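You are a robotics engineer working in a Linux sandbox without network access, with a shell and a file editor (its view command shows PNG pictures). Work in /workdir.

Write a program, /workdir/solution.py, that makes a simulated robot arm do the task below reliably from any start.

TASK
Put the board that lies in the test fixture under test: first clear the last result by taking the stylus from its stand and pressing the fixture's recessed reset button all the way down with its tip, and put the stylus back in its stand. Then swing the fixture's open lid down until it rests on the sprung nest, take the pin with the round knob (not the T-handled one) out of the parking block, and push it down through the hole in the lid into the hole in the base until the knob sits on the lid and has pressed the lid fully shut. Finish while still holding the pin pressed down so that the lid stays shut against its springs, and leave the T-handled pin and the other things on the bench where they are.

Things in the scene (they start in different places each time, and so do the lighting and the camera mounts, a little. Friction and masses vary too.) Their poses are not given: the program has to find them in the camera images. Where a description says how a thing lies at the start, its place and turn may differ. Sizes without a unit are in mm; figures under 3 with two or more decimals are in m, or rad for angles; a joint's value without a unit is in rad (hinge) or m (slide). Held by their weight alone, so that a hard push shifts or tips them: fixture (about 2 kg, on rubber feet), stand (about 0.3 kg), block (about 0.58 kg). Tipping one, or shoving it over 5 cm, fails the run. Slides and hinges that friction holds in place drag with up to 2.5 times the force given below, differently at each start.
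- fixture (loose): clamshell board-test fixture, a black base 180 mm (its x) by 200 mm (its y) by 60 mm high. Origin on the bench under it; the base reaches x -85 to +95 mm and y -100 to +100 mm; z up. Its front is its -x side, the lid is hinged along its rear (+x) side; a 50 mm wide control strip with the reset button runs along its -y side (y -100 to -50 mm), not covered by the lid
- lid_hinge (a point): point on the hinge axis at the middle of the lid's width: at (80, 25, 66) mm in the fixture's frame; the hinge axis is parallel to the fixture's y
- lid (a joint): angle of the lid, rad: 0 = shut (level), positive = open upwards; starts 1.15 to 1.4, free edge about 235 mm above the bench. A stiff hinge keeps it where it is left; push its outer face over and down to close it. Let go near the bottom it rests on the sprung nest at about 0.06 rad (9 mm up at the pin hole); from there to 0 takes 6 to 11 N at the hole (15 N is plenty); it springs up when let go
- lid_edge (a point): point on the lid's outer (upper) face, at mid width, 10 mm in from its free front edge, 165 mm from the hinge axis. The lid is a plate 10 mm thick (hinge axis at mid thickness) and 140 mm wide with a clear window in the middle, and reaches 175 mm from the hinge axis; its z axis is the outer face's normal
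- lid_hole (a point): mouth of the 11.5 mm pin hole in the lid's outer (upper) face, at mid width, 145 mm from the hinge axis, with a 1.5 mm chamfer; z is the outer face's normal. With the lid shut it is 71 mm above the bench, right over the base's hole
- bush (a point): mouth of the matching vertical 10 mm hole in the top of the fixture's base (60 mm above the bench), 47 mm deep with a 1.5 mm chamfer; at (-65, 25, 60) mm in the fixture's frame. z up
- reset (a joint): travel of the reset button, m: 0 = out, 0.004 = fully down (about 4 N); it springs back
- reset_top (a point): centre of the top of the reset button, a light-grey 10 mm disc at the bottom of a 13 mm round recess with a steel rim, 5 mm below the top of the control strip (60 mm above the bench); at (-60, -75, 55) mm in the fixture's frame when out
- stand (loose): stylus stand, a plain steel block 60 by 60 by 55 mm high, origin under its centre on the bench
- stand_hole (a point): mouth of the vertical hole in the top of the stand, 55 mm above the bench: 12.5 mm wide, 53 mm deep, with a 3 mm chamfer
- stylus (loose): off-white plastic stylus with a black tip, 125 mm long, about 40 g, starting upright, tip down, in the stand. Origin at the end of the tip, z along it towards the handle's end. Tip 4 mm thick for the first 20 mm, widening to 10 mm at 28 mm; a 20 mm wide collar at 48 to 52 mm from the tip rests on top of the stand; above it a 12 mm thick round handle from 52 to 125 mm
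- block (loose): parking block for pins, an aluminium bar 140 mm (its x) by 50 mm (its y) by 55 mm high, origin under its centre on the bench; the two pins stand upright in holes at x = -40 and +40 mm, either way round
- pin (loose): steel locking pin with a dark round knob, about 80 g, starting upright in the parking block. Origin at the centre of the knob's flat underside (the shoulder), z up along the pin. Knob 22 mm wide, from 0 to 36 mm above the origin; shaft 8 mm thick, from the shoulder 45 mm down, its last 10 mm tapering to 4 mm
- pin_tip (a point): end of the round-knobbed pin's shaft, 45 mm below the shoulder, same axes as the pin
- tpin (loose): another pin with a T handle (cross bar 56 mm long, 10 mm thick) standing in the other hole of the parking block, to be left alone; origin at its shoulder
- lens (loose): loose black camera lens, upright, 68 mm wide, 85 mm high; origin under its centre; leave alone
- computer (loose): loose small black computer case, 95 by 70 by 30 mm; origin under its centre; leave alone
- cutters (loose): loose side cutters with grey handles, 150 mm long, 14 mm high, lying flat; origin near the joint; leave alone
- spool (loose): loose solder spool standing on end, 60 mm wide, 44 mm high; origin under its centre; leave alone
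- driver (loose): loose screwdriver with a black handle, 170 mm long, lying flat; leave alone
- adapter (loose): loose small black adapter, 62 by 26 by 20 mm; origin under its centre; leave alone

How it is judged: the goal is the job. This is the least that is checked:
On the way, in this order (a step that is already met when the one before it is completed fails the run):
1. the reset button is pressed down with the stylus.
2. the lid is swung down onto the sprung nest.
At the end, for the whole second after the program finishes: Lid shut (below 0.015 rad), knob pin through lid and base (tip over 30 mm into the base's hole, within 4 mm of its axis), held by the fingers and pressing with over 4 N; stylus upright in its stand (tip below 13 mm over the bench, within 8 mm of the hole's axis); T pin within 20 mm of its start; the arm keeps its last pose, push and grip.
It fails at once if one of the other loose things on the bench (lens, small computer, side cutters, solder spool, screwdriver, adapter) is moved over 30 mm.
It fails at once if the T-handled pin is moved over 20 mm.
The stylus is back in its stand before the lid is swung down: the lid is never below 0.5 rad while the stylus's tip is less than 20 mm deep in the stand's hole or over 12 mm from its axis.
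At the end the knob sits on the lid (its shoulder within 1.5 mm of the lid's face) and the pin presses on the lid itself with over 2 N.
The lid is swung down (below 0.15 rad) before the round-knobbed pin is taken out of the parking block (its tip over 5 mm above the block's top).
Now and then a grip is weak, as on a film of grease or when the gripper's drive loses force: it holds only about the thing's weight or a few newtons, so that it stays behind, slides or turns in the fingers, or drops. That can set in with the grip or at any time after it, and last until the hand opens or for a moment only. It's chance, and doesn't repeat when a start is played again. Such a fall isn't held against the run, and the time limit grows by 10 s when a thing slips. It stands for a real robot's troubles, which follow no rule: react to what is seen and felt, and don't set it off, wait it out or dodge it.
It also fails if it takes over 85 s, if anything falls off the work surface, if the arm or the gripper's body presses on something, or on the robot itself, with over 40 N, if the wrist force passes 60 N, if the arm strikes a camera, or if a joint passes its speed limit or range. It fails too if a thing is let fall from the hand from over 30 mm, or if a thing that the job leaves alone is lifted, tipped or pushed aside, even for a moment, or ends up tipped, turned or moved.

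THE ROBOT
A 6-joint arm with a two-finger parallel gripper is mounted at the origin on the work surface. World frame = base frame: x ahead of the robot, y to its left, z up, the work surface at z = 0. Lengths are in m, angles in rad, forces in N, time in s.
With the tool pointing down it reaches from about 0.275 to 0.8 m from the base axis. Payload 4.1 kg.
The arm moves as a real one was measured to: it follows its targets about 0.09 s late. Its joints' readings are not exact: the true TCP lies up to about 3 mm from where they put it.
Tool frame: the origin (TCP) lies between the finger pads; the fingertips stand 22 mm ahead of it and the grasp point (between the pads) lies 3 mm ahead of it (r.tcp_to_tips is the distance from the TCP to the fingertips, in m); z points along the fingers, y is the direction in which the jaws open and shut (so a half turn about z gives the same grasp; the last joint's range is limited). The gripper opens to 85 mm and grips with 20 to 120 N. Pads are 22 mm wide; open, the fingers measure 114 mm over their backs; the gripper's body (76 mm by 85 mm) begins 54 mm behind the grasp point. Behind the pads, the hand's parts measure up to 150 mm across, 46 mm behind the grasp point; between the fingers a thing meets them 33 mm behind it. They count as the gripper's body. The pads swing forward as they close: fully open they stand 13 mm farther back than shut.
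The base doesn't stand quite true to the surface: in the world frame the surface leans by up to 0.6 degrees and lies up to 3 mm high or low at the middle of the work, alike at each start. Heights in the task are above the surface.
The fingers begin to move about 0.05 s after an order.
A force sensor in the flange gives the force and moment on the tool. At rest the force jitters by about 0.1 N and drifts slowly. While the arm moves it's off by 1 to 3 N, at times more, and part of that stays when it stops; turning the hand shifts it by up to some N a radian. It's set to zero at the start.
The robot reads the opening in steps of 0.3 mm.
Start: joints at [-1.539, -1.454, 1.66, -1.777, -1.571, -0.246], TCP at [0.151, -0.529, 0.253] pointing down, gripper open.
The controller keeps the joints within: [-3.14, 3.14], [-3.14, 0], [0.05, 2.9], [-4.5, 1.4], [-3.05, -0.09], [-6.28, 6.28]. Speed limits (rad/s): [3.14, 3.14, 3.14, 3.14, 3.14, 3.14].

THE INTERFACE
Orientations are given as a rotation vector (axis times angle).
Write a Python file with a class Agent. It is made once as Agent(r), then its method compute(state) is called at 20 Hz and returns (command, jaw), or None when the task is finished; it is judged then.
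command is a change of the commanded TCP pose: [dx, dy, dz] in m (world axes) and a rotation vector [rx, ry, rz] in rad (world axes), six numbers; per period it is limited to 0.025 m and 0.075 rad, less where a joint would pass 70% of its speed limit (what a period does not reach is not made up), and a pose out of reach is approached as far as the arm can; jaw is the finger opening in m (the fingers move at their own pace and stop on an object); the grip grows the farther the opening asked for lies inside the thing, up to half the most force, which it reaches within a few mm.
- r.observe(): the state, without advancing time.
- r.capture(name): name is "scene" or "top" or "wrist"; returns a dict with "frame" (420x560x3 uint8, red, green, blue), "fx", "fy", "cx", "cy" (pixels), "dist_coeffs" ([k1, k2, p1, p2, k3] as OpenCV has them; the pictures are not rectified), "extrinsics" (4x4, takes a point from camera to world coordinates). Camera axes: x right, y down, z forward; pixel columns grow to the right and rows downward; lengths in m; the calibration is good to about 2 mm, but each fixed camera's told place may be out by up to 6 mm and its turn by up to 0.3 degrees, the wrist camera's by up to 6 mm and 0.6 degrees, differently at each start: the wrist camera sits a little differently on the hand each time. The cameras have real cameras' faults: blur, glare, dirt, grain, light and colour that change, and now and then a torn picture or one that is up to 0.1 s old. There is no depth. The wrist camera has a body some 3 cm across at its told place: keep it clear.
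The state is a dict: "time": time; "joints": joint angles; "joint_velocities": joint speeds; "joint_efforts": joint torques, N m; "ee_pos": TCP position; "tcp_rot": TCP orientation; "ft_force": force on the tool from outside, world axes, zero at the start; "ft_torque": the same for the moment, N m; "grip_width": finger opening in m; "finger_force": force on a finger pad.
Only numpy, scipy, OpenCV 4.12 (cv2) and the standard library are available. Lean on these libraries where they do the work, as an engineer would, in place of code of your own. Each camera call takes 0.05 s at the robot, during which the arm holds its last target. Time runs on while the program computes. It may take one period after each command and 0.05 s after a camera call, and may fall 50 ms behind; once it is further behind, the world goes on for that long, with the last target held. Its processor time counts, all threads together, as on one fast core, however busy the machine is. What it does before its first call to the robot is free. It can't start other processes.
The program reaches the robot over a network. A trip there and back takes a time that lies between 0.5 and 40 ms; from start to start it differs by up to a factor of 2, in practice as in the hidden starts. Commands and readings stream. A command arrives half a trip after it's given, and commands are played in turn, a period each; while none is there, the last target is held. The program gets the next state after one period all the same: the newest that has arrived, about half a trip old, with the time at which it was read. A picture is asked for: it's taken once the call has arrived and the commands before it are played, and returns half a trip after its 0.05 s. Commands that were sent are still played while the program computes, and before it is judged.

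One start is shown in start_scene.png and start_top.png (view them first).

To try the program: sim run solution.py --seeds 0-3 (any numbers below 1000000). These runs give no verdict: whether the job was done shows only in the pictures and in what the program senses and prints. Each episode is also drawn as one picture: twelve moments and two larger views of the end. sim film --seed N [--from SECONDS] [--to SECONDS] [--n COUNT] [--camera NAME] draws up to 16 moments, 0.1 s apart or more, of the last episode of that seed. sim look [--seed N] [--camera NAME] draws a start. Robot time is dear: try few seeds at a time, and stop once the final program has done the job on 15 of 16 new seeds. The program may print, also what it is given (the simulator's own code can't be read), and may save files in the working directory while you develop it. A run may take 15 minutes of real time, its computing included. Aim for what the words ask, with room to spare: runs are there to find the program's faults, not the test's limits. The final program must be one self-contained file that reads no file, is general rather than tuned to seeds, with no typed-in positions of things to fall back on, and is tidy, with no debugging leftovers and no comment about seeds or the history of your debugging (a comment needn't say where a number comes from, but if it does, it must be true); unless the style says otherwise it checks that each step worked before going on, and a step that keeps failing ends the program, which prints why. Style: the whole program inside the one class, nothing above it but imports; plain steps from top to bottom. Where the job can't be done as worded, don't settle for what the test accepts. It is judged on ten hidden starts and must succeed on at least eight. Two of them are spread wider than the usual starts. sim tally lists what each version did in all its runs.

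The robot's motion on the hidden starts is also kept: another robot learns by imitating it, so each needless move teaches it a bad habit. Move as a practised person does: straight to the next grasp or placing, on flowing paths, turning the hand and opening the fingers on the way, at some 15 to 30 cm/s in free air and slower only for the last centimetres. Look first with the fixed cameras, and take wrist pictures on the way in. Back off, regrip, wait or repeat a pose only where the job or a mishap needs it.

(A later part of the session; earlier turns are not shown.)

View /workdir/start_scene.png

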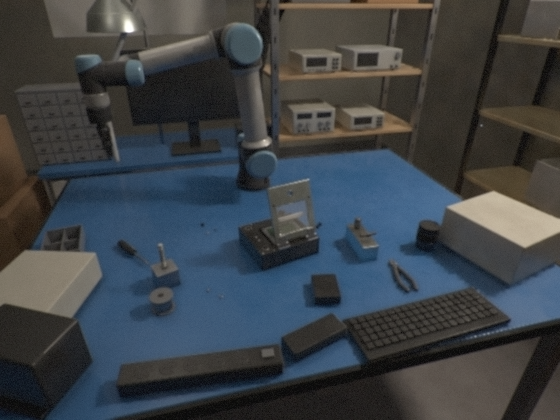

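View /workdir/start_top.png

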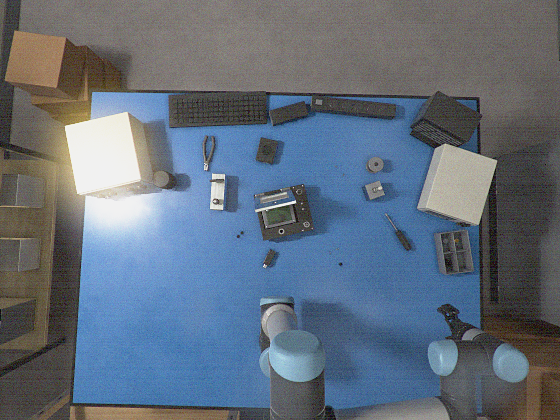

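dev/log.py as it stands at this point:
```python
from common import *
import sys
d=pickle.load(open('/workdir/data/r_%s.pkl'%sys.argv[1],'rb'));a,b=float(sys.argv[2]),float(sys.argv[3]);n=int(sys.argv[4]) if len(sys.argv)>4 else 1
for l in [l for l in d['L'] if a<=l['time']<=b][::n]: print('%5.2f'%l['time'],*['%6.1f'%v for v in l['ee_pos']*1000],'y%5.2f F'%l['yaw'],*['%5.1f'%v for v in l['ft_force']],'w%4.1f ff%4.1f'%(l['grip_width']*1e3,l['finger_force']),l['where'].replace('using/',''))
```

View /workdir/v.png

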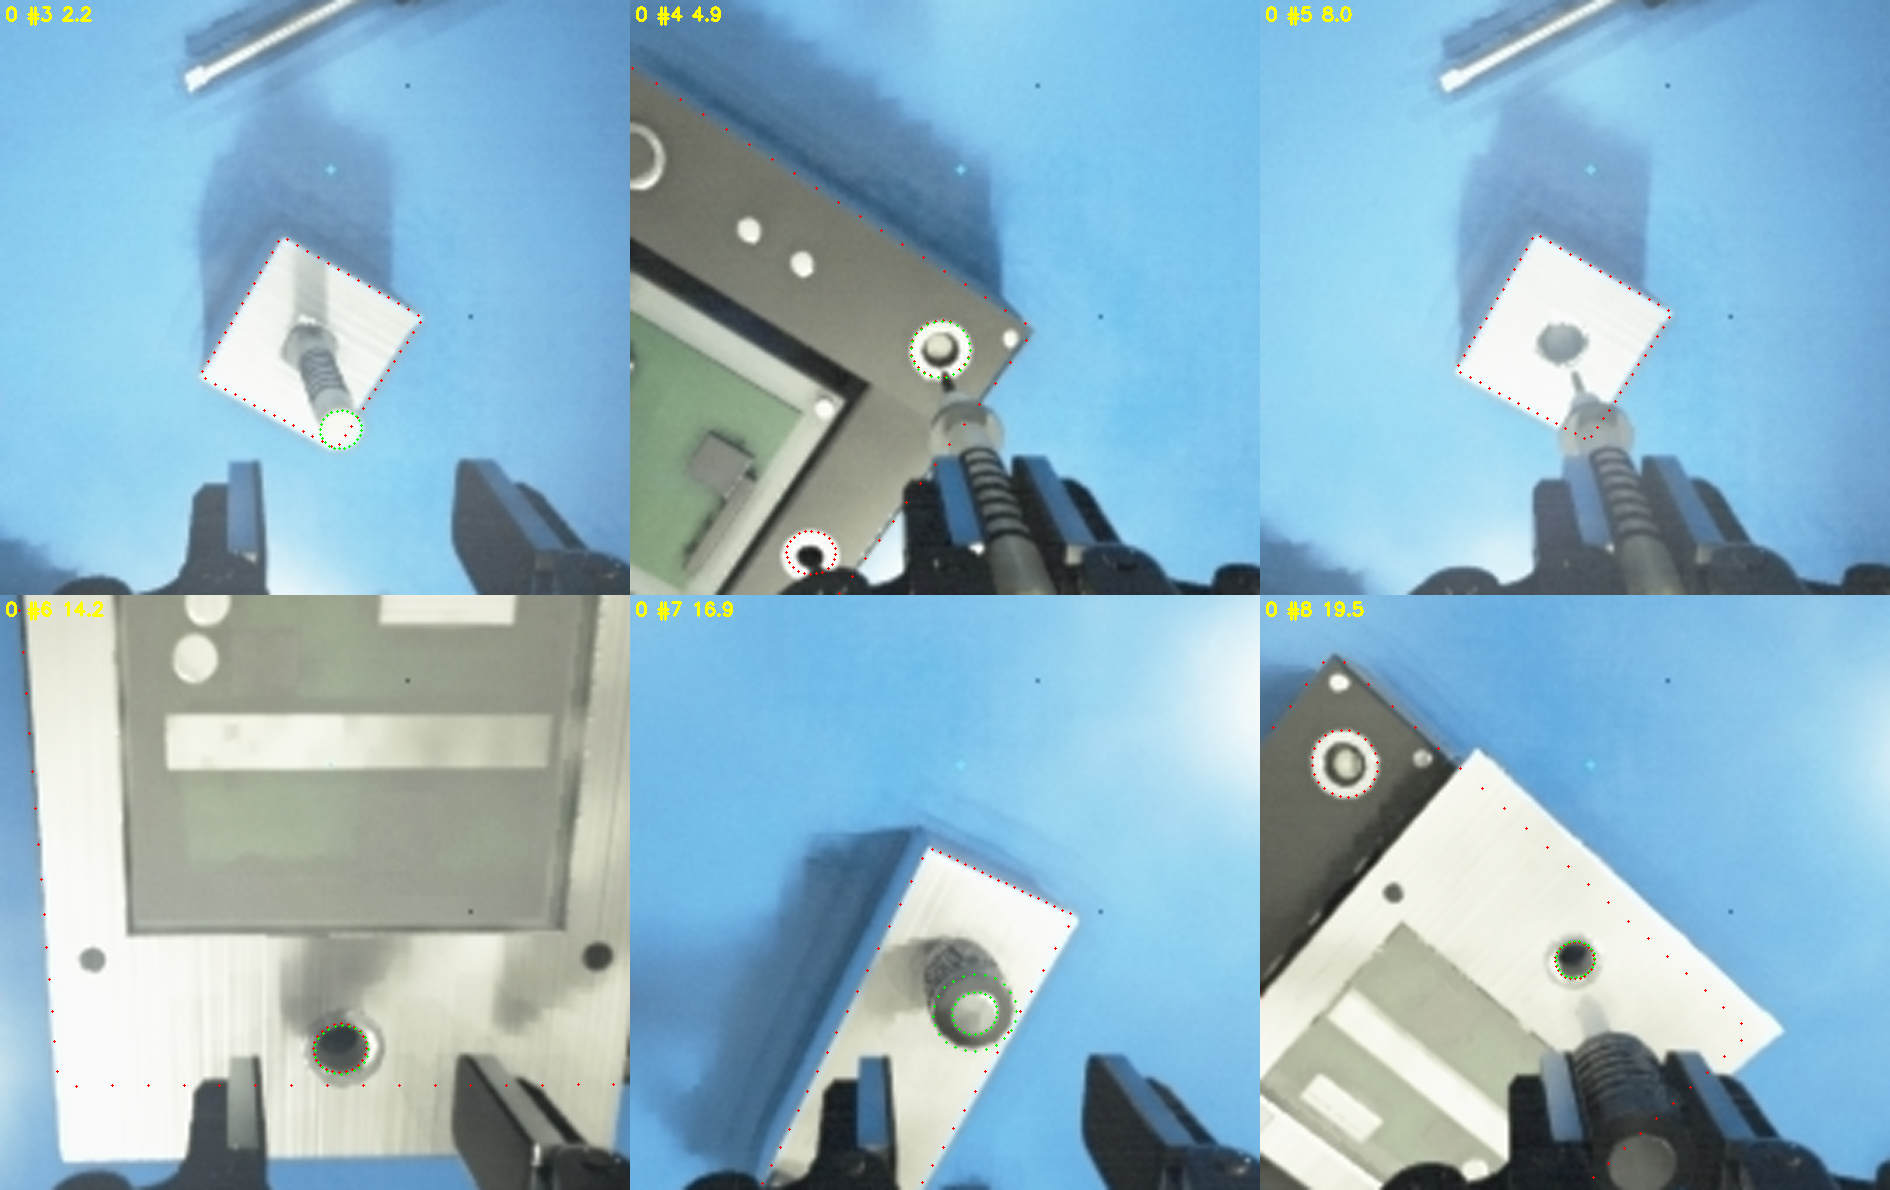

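View /workdir/pics/film_38_0.png

```bash
cd /workdir; python3 dev/log.py 0 0 25 3
```

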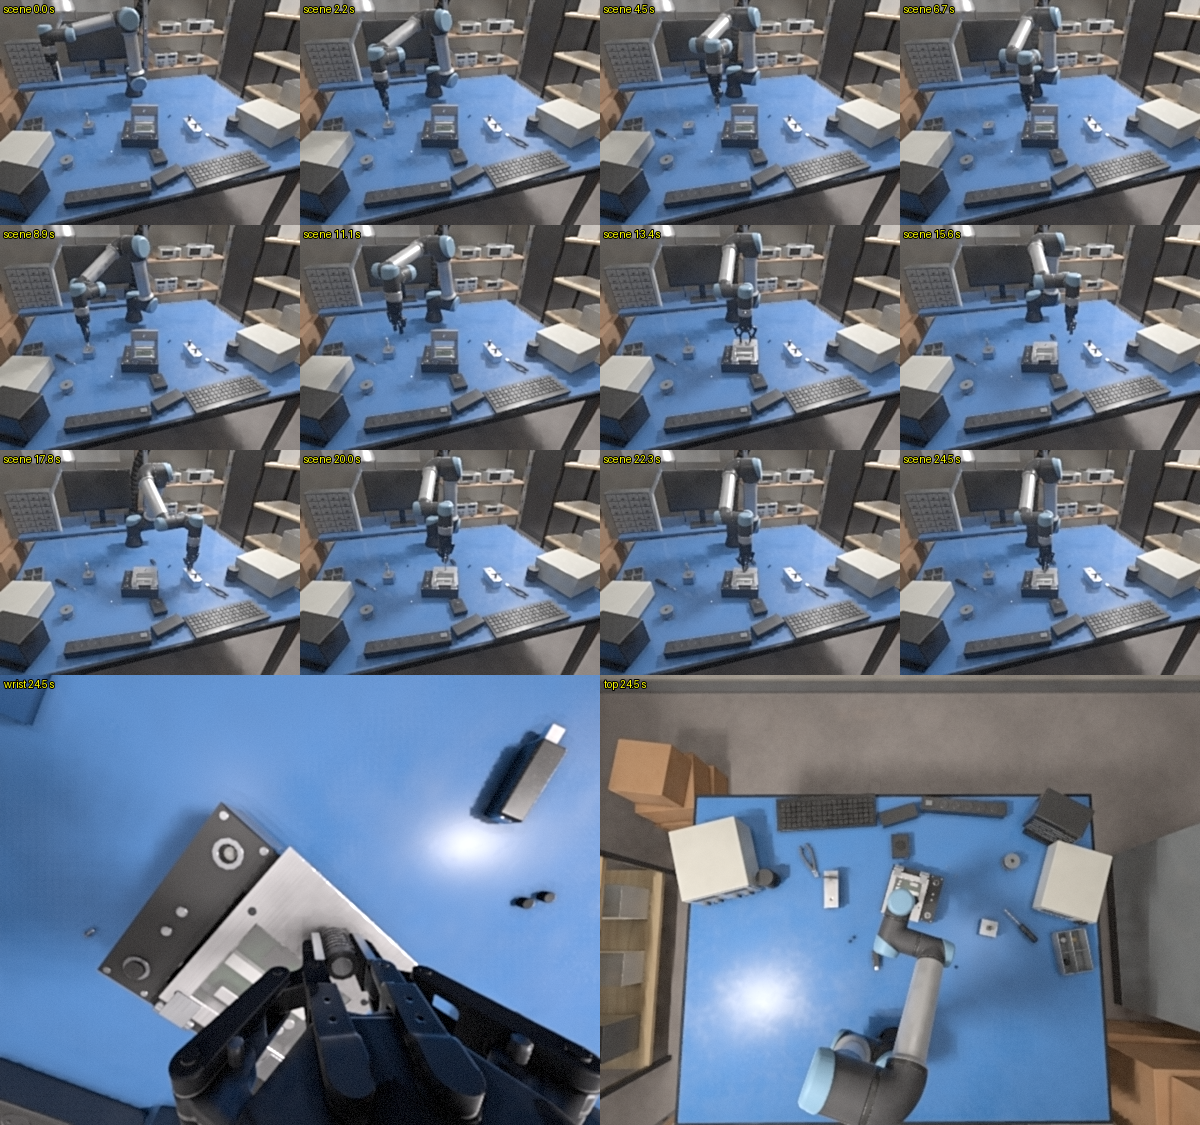

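```text
 0.00  150.8 -528.9  253.3 y-1.29 F   0.0   0.0   0.0 w85.3 ff 0.0 take/travel/follow
 0.56  151.1 -528.7  255.9 y-1.29 F  -1.2   0.1  -1.6 w74.4 ff 0.0 take/travel/follow
 0.71  159.7 -526.3  269.2 y-1.29 F  -3.3  -0.7   0.3 w52.8 ff 0.0 take/travel/follow
 0.86  190.2 -517.2  276.4 y-1.29 F  -0.3  -1.9   0.3 w42.0 ff 0.0 take/travel/follow
 1.01  229.2 -505.2  272.4 y-1.29 F  -0.1   0.3  -0.6 w42.0 ff 0.0 take/travel/follow
 1.16  267.6 -491.8  264.8 y-1.28 F  -0.4  -0.4   0.2 w42.0 ff 0.0 take/travel/follow
 1.31  304.5 -474.7  256.8 y-1.28 F  -2.1   0.5  -0.6 w42.0 ff 0.0 take/travel/follow
 1.46  339.2 -453.8  248.8 y-1.28 F  -0.1  -0.7  -1.0 w42.0 ff 0.0 take/travel/follow
 1.61  371.6 -429.4  240.9 y-1.27 F  -0.2   0.8  -0.0 w42.0 ff 0.0 take/travel/follow
 1.76  401.8 -402.3  232.6 y-1.27 F  -0.7   0.6  -1.2 w42.0 ff 0.0 take/travel/follow
 1.91  430.5 -375.7  220.6 y-1.27 F   0.5   0.1  -0.0 w42.0 ff 0.0 take/travel/follow
 2.06  449.2 -358.1  203.1 y-1.27 F   0.6   1.1  -0.1 w42.0 ff 0.0 take/travel/follow
 2.27  451.7 -355.3  180.4 y-1.27 F  -1.4   0.3   0.5 w42.0 ff 0.0 take/glide/follow
 2.42  451.6 -355.9  167.2 y-1.27 F  -0.3   0.4   0.2 w42.0 ff 0.0 take/glide/follow
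 2.57  450.6 -356.5  146.0 y-1.27 F   0.2   0.1   0.5 w42.0 ff 0.0 take/glide/follow
 2.72  450.1 -356.8  124.7 y-1.27 F  -0.4   1.5  -1.6 w42.0 ff 0.0 take/glide/follow
 2.87  449.9 -356.6  111.5 y-1.27 F  -0.8  -0.5  -0.6 w42.0 ff 0.0 take/grip/set_jaw
 3.02  450.0 -356.8  110.2 y-1.27 F  -0.1   0.0   0.2 w22.4 ff 0.0 take/grip/set_jaw
 3.17  450.1 -356.8  110.3 y-1.27 F  -0.0   0.9   0.9 w10.6 ff58.3 take/grip/set_jaw
 3.32  450.0 -356.7  111.1 y-1.27 F   0.0  -0.2  -1.5 w10.6 ff58.3 press_reset/carry/travel/follow
 3.47  449.8 -356.6  122.7 y-1.27 F  -1.3   1.2  -2.1 w10.6 ff58.4 press_reset/carry/travel/follow
 3.62  450.0 -356.7  154.1 y-1.27 F  -0.9  -0.7  -2.7 w10.6 ff58.4 press_reset/carry/travel/follow
 3.77  451.6 -354.7  188.4 y-1.27 F  -1.0  -2.0   0.3 w10.6 ff58.4 press_reset/carry/travel/follow
 3.92  463.0 -335.6  208.9 y-1.27 F  -1.2  -0.4  -1.1 w10.6 ff58.4 press_reset/carry/travel/follow
 4.07  483.4 -301.4  216.9 y-1.27 F  -0.4  -0.6   0.7 w10.6 ff58.4 press_reset/carry/travel/follow
 4.22  500.1 -263.1  219.5 y-1.27 F   1.1  -1.1   0.1 w10.6 ff58.4 press_reset/carry/travel/follow
 4.37  507.9 -222.1  222.2 y-1.27 F  -0.9  -0.1  -1.5 w10.6 ff58.4 press_reset/carry/travel/follow
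 4.52  506.6 -180.4  224.5 y-1.27 F  -0.5  -0.1  -0.8 w10.6 ff58.3 press_reset/carry/travel/follow
 4.67  502.6 -143.0  220.7 y-1.27 F  -0.7   1.0  -1.0 w10.6 ff58.3 press_reset/carry/travel/follow
 4.82  500.8 -127.2  205.2 y-1.27 F  -0.2   0.7  -0.6 w10.6 ff58.3 press_reset/carry/travel/follow
 5.03  500.3 -126.2  186.5 y-1.27 F  -0.4   0.0   0.4 w10.6 ff58.4 press_reset/glide/follow
 5.17  498.6 -125.9  173.6 y-1.27 F  -1.5  -0.9  -0.9 w10.6 ff58.4 press_reset/push
 5.33  498.4 -125.9  167.6 y-1.27 F  -0.2   0.5  -1.6 w10.6 ff58.4 press_reset/push
 5.47  498.4 -125.9  164.6 y-1.27 F  -0.6   0.1  -0.3 w10.6 ff58.4 press_reset/push
 5.62  498.4 -125.9  161.6 y-1.27 F  -0.8   0.6  -0.7 w10.6 ff58.4 press_reset/push
 5.78  498.4 -125.9  159.0 y-1.27 F  -0.5   0.1   0.9 w10.6 ff58.4 press_reset/push
 5.92  498.5 -125.9  157.7 y-1.27 F  -0.3   0.3   1.6 w10.6 ff58.4 press_reset/push
 6.08  498.5 -125.9  156.5 y-1.27 F  -0.9   0.8   2.1 w10.6 ff58.5 press_reset/push
 6.22  498.5 -126.0  155.5 y-1.27 F  -0.9   0.2   2.3 w10.6 ff58.6 press_reset/push
 6.38  498.6 -126.0  154.6 y-1.27 F  -0.7   1.1   5.9 w10.6 ff59.0 press_reset/push
 6.53  498.7 -126.0  154.2 y-1.27 F  -1.7   0.9   8.4 w10.6 ff59.2 return_stylus/carry/travel/follow
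 6.67  498.4 -125.8  159.9 y-1.27 F  -0.6   0.6  -1.8 w10.6 ff58.4 return_stylus/carry/travel/follow
 6.83  497.9 -126.8  182.6 y-1.27 F   1.3   1.1  -0.8 w10.6 ff58.4 return_stylus/carry/travel/follow
 6.97  489.8 -140.9  204.8 y-1.27 F   0.4   2.5   0.4 w10.6 ff58.4 return_stylus/carry/travel/follow
 7.12  471.0 -172.9  214.8 y-1.27 F  -1.0   1.2   1.3 w10.6 ff58.4 return_stylus/carry/travel/follow
 7.28  452.9 -209.6  217.0 y-1.27 F  -0.6   0.2  -1.6 w10.6 ff58.4 return_stylus/carry/travel/follow
 7.42  443.2 -249.4  218.8 y-1.27 F  -1.8   1.4  -1.3 w10.6 ff58.4 return_stylus/carry/travel/follow
 7.58  442.5 -290.4  220.5 y-1.27 F  -0.2   1.1  -2.0 w10.6 ff58.4 return_stylus/carry/travel/follow
 7.72  447.0 -330.2  218.7 y-1.27 F  -1.1   0.1  -1.1 w10.6 ff58.4 return_stylus/carry/travel/follow
 7.88  449.6 -353.7  206.1 y-1.27 F  -0.1  -0.3   0.5 w10.6 ff58.4 return_stylus/carry/travel/follow
 8.09  449.8 -356.6  183.4 y-1.27 F  -0.3   1.2  -0.1 w10.6 ff58.4 return_stylus/glide/follow
 8.24  450.4 -356.9  172.2 y-1.27 F  -0.8  -0.1  -0.1 w10.6 ff58.4 return_stylus/glide/follow
 8.39  450.4 -356.8  160.3 y-1.27 F  -1.0   0.1  -0.2 w10.6 ff58.4 return_stylus/push
 8.54  450.5 -356.8  152.0 y-1.27 F  -0.2   0.9  -0.5 w10.6 ff58.4 return_stylus/push
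 8.69  450.5 -356.8  143.1 y-1.27 F  -0.8   0.1  -0.4 w10.6 ff58.4 return_stylus/push
 8.84  450.5 -356.8  134.1 y-1.27 F  -0.7   0.5  -0.4 w10.6 ff58.4 return_stylus/push
 8.99  450.5 -356.8  125.1 y-1.27 F  -0.7  -0.4   0.5 w10.6 ff58.4 return_stylus/push
 9.14  450.4 -356.8  117.7 y-1.27 F  -0.2   0.5  -0.4 w10.6 ff58.4 return_stylus/push
 9.29  450.4 -356.8  113.9 y-1.27 F   0.1   0.0  -0.3 w10.6 ff58.4 return_stylus/push
 9.44  450.5 -356.8  112.3 y-1.27 F  -0.8   0.4   0.0 w10.6 ff58.4 return_stylus/push
 9.59  450.5 -356.8  111.0 y-1.27 F  -0.3   0.0  -0.3 w10.6 ff58.4 return_stylus/push
 9.74  450.6 -357.0  110.1 y-1.27 F  -3.1   1.6  10.7 w10.6 ff59.2 return_stylus/set_jaw
 9.89  450.5 -356.8  109.4 y-1.27 F  -0.6  -0.7   0.5 w30.1 ff 0.0 return_stylus/set_jaw
10.04  450.5 -356.8  109.3 y-1.27 F  -0.5  -0.5   0.8 w42.0 ff 0.0 return_stylus/set_jaw
10.19  450.4 -356.7  110.1 y-1.27 F  -0.2   0.0  -0.2 w42.0 ff 0.0 close_lid
10.34  450.3 -356.7  121.7 y-1.27 F  -0.9  -0.2  -2.3 w42.0 ff 0.0 close_lid
10.49  450.5 -356.9  151.2 y-1.27 F  -0.7  -0.8  -0.3 w42.0 ff 0.0 close_lid
10.64  457.5 -351.8  179.3 y-1.22 F  -1.2  -2.9  -0.5 w42.0 ff 0.0 close_lid
10.79  481.9 -333.5  202.5 y-1.13 F  -3.0  -1.9   0.3 w42.0 ff 0.0 close_lid
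10.94  512.2 -310.5  218.9 y-1.00 F  -0.9  -0.7  -0.8 w42.0 ff 0.0 close_lid
11.09  543.4 -286.1  231.3 y-0.86 F  -1.8  -1.5  -0.3 w42.0 ff 0.0 close_lid
11.24  573.2 -259.0  241.3 y-0.71 F  -3.1   0.0  -0.6 w42.0 ff 0.0 close_lid
11.39  600.8 -228.8  248.7 y-0.57 F  -3.0  -0.9  -0.6 w42.0 ff 0.0 close_lid
11.54  625.6 -195.8  253.2 y-0.44 F  -3.1  -1.8  -1.6 w42.0 ff 0.0 close_lid
11.69  647.2 -160.5  254.8 y-0.34 F  -4.5  -2.5   1.1 w42.0 ff 0.0 close_lid
11.84  665.6 -123.3  254.1 y-0.29 F  -4.7  -2.7   0.0 w42.0 ff 0.0 close_lid
11.99  675.8  -89.2  251.0 y-0.28 F  -3.3  -0.4  -0.5 w42.0 ff 0.0 close_lid
12.14  669.2  -71.6  245.7 y-0.28 F  -2.9  -1.3  -1.1 w42.0 ff 0.0 close_lid
12.29  648.6  -64.9  242.8 y-0.28 F  -4.2  -0.8  -0.4 w42.0 ff 0.0 close_lid
12.44  625.9  -58.5  237.7 y-0.28 F  -1.5  -1.4   1.9 w42.0 ff 1.9 close_lid
12.59  603.3  -52.1  228.3 y-0.28 F  -3.3  -1.9   4.4 w42.0 ff 1.8 close_lid
12.74  581.8  -46.0  214.7 y-0.28 F  -4.2  -2.2   6.0 w42.0 ff 1.7 close_lid
12.89  562.2  -40.3  196.9 y-0.28 F  -5.5  -2.2   5.0 w42.0 ff 1.7 close_lid
13.04  545.4  -35.5  175.2 y-0.28 F  -5.1  -1.8   5.2 w42.0 ff 1.6 close_lid
13.19  532.2  -31.7  149.9 y-0.28 F  -6.4  -0.8   4.9 w42.0 ff 1.5 close_lid
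13.34  523.7  -29.3  124.3 y-0.28 F  -5.8  -1.0   2.1 w42.0 ff 1.3 close_lid
13.49  521.0  -28.6  110.7 y-0.28 F  -5.5  -0.8   1.7 w42.0 ff 1.1 close_lid
13.64  520.2  -28.3  104.3 y-0.28 F  -4.9  -2.4   1.1 w42.0 ff 1.1 close_lid
13.79  520.0  -28.2  100.8 y-0.28 F  -6.0  -1.1   6.9 w42.0 ff 3.7 close_lid/glide/follow
13.94  519.5  -28.1  105.7 y-0.28 F  -6.3  -1.1  -1.9 w42.0 ff 0.0 close_lid/glide/follow
14.09  519.7  -28.2  125.0 y-0.28 F  -5.7  -1.1   0.6 w42.0 ff 0.0 take/travel/follow
14.30  519.7  -27.1  141.2 y-0.33 F  -5.0  -1.9  -1.2 w42.0 ff 0.0 take/travel/follow
14.45  522.1  -14.7  158.8 y-0.48 F  -4.9  -1.8  -0.3 w42.0 ff 0.0 take/travel/follow
14.60  525.8    7.8  168.3 y-0.64 F  -3.6  -0.3   0.1 w42.0 ff 0.0 take/travel/follow
14.75  529.0   27.5  171.3 y-0.80 F  -3.4  -0.9  -0.5 w42.0 ff 0.0 take/travel/follow
14.90  531.7   44.2  172.2 y-0.97 F  -3.4  -0.6  -0.8 w42.0 ff 0.0 take/travel/follow
15.05  534.2   59.3  172.7 y-1.13 F  -2.4  -1.2   0.9 w42.0 ff 0.0 take/travel/follow
15.20  536.6   73.4  173.2 y-1.30 F  -0.9  -0.8   0.0 w42.0 ff 0.0 take/travel/follow
15.35  538.9   87.1  173.7 y-1.46 F  -0.1  -0.9  -1.4 w42.0 ff 0.0 take/travel/follow
15.50  541.1  100.5  174.2 y-1.63 F   0.7  -1.0   0.1 w42.0 ff 0.0 take/travel/follow
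15.65  543.3  113.9  174.7 y-1.79 F   2.0  -1.9  -1.0 w42.0 ff 0.0 take/travel/follow
15.80  545.6  127.6  175.2 y-1.95 F   1.8  -0.7  -0.6 w42.0 ff 0.0 take/travel/follow
15.95  547.9  141.7  175.7 y-2.12 F   2.2  -1.4  -0.3 w42.0 ff 0.0 take/travel/follow
16.10  550.4  156.8  176.1 y-2.28 F   3.3  -2.6  -0.3 w42.0 ff 0.0 take/travel/follow
16.25  553.2  173.4  176.7 y-2.45 F   3.3  -4.3   0.0 w42.0 ff 0.0 take/travel/follow
16.40  556.5  193.0  176.6 y-2.60 F   1.9  -5.1  -0.0 w42.0 ff 0.0 take/travel/follow
16.55  560.6  217.0  173.1 y-2.67 F   3.0  -3.2   0.2 w42.0 ff 0.0 take/travel/follow
16.70  563.5  234.8  161.6 y-2.68 F   2.6  -2.5   0.5 w42.0 ff 0.0 take/travel/follow
16.91  563.6  237.7  139.4 y-2.68 F   4.2  -5.3  -0.1 w42.0 ff 0.0 take/glide/follow
17.06  562.8  238.0  126.9 y-2.68 F   4.3  -4.5   0.9 w42.0 ff 0.0 take/glide/follow
17.21  559.8  238.6  106.5 y-2.68 F   3.3  -4.4  -0.4 w42.0 ff 0.0 take/glide/follow
17.36  558.9  238.6   89.8 y-2.68 F   3.0  -5.1  -1.2 w42.0 ff 0.0 take/grip/set_jaw
17.51  559.0  238.6   86.0 y-2.68 F   3.1  -6.1  -0.7 w29.8 ff 0.0 take/grip/set_jaw
17.66  559.2  238.7   86.3 y-2.68 F   2.6  -5.3   0.5 w20.3 ff58.6 take/grip/set_jaw
17.81  559.0  238.6   87.0 y-2.68 F   2.9  -4.9  -2.3 w20.3 ff58.6 lock_lid/carry/travel/follow
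17.96  558.8  238.6   98.3 y-2.68 F   3.0  -3.8  -1.7 w20.3 ff58.6 lock_lid/carry/travel/follow
18.11  559.0  238.7  129.1 y-2.68 F   3.2  -4.3  -2.2 w20.3 ff58.6 lock_lid/carry/travel/follow
18.26  558.8  235.6  162.2 y-2.68 F   3.4  -3.2  -0.7 w20.3 ff58.6 lock_lid/carry/travel/follow
18.41  555.4  212.1  184.0 y-2.68 F   3.2  -3.2   0.3 w20.3 ff58.6 lock_lid/carry/travel/follow
18.56  550.0  173.2  194.8 y-2.68 F   1.7  -4.2   0.3 w20.3 ff58.6 lock_lid/carry/travel/follow
18.71  544.1  132.5  200.4 y-2.68 F   3.5  -3.7  -0.8 w20.3 ff58.6 lock_lid/carry/travel/follow
18.86  538.3   91.8  205.9 y-2.68 F   3.8  -2.8  -1.1 w20.3 ff58.6 lock_lid/carry/travel/follow
19.01  532.4   51.1  211.5 y-2.68 F   2.8  -4.6  -1.8 w20.3 ff58.6 lock_lid/carry/travel/follow
19.16  526.8   10.5  215.2 y-2.68 F   2.2  -4.7   0.3 w20.3 ff58.6 lock_lid/carry/travel/follow
19.31  522.4  -20.1  209.4 y-2.68 F   1.9  -6.1  -0.7 w20.3 ff58.6 lock_lid/carry/travel/follow
19.46  521.1  -28.1  191.9 y-2.68 F   3.3  -4.2  -0.9 w20.3 ff58.6 lock_lid/glide/follow
19.67  520.5  -28.2  176.3 y-2.68 F   3.2  -3.7  -0.2 w20.3 ff58.6 lock_lid/glide/follow
19.82  519.1  -28.1  162.5 y-2.68 F   2.9  -5.1  -1.1 w20.3 ff58.6 lock_lid/push
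19.97  519.2  -28.1  156.5 y-2.68 F   3.4  -4.6  -0.1 w20.3 ff58.6 lock_lid/push
20.12  519.2  -28.1  151.3 y-2.68 F   3.3  -3.9  -0.5 w20.3 ff58.6 lock_lid/push
20.27  519.2  -28.1  146.0 y-2.68 F   3.6  -4.8  -1.2 w20.3 ff58.6 lock_lid/push
20.42  519.2  -28.1  140.8 y-2.68 F   4.0  -4.7  -0.7 w20.3 ff58.6 lock_lid/push
20.57  519.2  -28.1  135.5 y-2.68 F   3.9  -4.3  -0.9 w20.3 ff58.6 lock_lid/push
20.72  519.2  -28.1  130.3 y-2.68 F   3.8  -4.1  -0.9 w20.3 ff58.6 lock_lid/push
20.87  519.2  -28.1  125.1 y-2.68 F   3.7  -4.6  -0.5 w20.3 ff58.6 lock_lid/push
21.02  519.3  -28.1  119.9 y-2.68 F   4.0  -3.8  -0.2 w20.3 ff58.6 lock_lid/push
21.17  519.3  -28.1  114.6 y-2.68 F   4.4  -4.0   0.2 w20.3 ff58.6 lock_lid/push
21.32  519.3  -28.1  109.6 y-2.68 F   3.9  -3.0  -1.0 w20.3 ff58.6 lock_lid/push
21.47  519.5  -28.1  107.2 y-2.68 F   2.0  -3.0   7.0 w20.3 ff59.5 lock_lid/push
21.62  519.5  -28.1  106.3 y-2.68 F   2.1  -2.8   7.3 w20.3 ff59.5 lock_lid/push
21.77  519.5  -28.1  105.5 y-2.68 F   2.4  -2.2   8.0 w20.3 ff59.6 lock_lid/push
21.92  519.5  -28.2  104.8 y-2.68 F   1.8  -2.9   9.0 w20.3 ff59.6 lock_lid/push
22.07  519.5  -28.1  104.1 y-2.68 F   2.1  -3.0   9.3 w20.3 ff59.6 lock_lid/push
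22.22  519.5  -28.2  103.4 y-2.68 F   1.5  -3.0   9.0 w20.3 ff59.7 lock_lid/push
22.37  519.5  -28.2  102.8 y-2.68 F   1.2  -2.1   9.7 w20.3 ff59.7 lock_lid/push
22.52  519.5  -28.2  102.2 y-2.68 F   1.2  -2.3   9.9 w20.3 ff59.7 lock_lid/push
22.67  519.5  -28.2  101.6 y-2.68 F   0.7  -3.5  10.2 w20.3 ff59.8 lock_lid/push
22.82  519.6  -28.2  101.2 y-2.68 F   0.7  -2.4  13.8 w20.3 ff60.3 lock_lid/push
22.97  519.8  -28.3  101.1 y-2.68 F  -0.6  -3.0  17.3 w20.3 ff60.6 lock_lid
23.12  519.8  -28.3  101.1 y-2.68 F  -0.2  -2.7  17.3 w20.3 ff60.6 lock_lid
```

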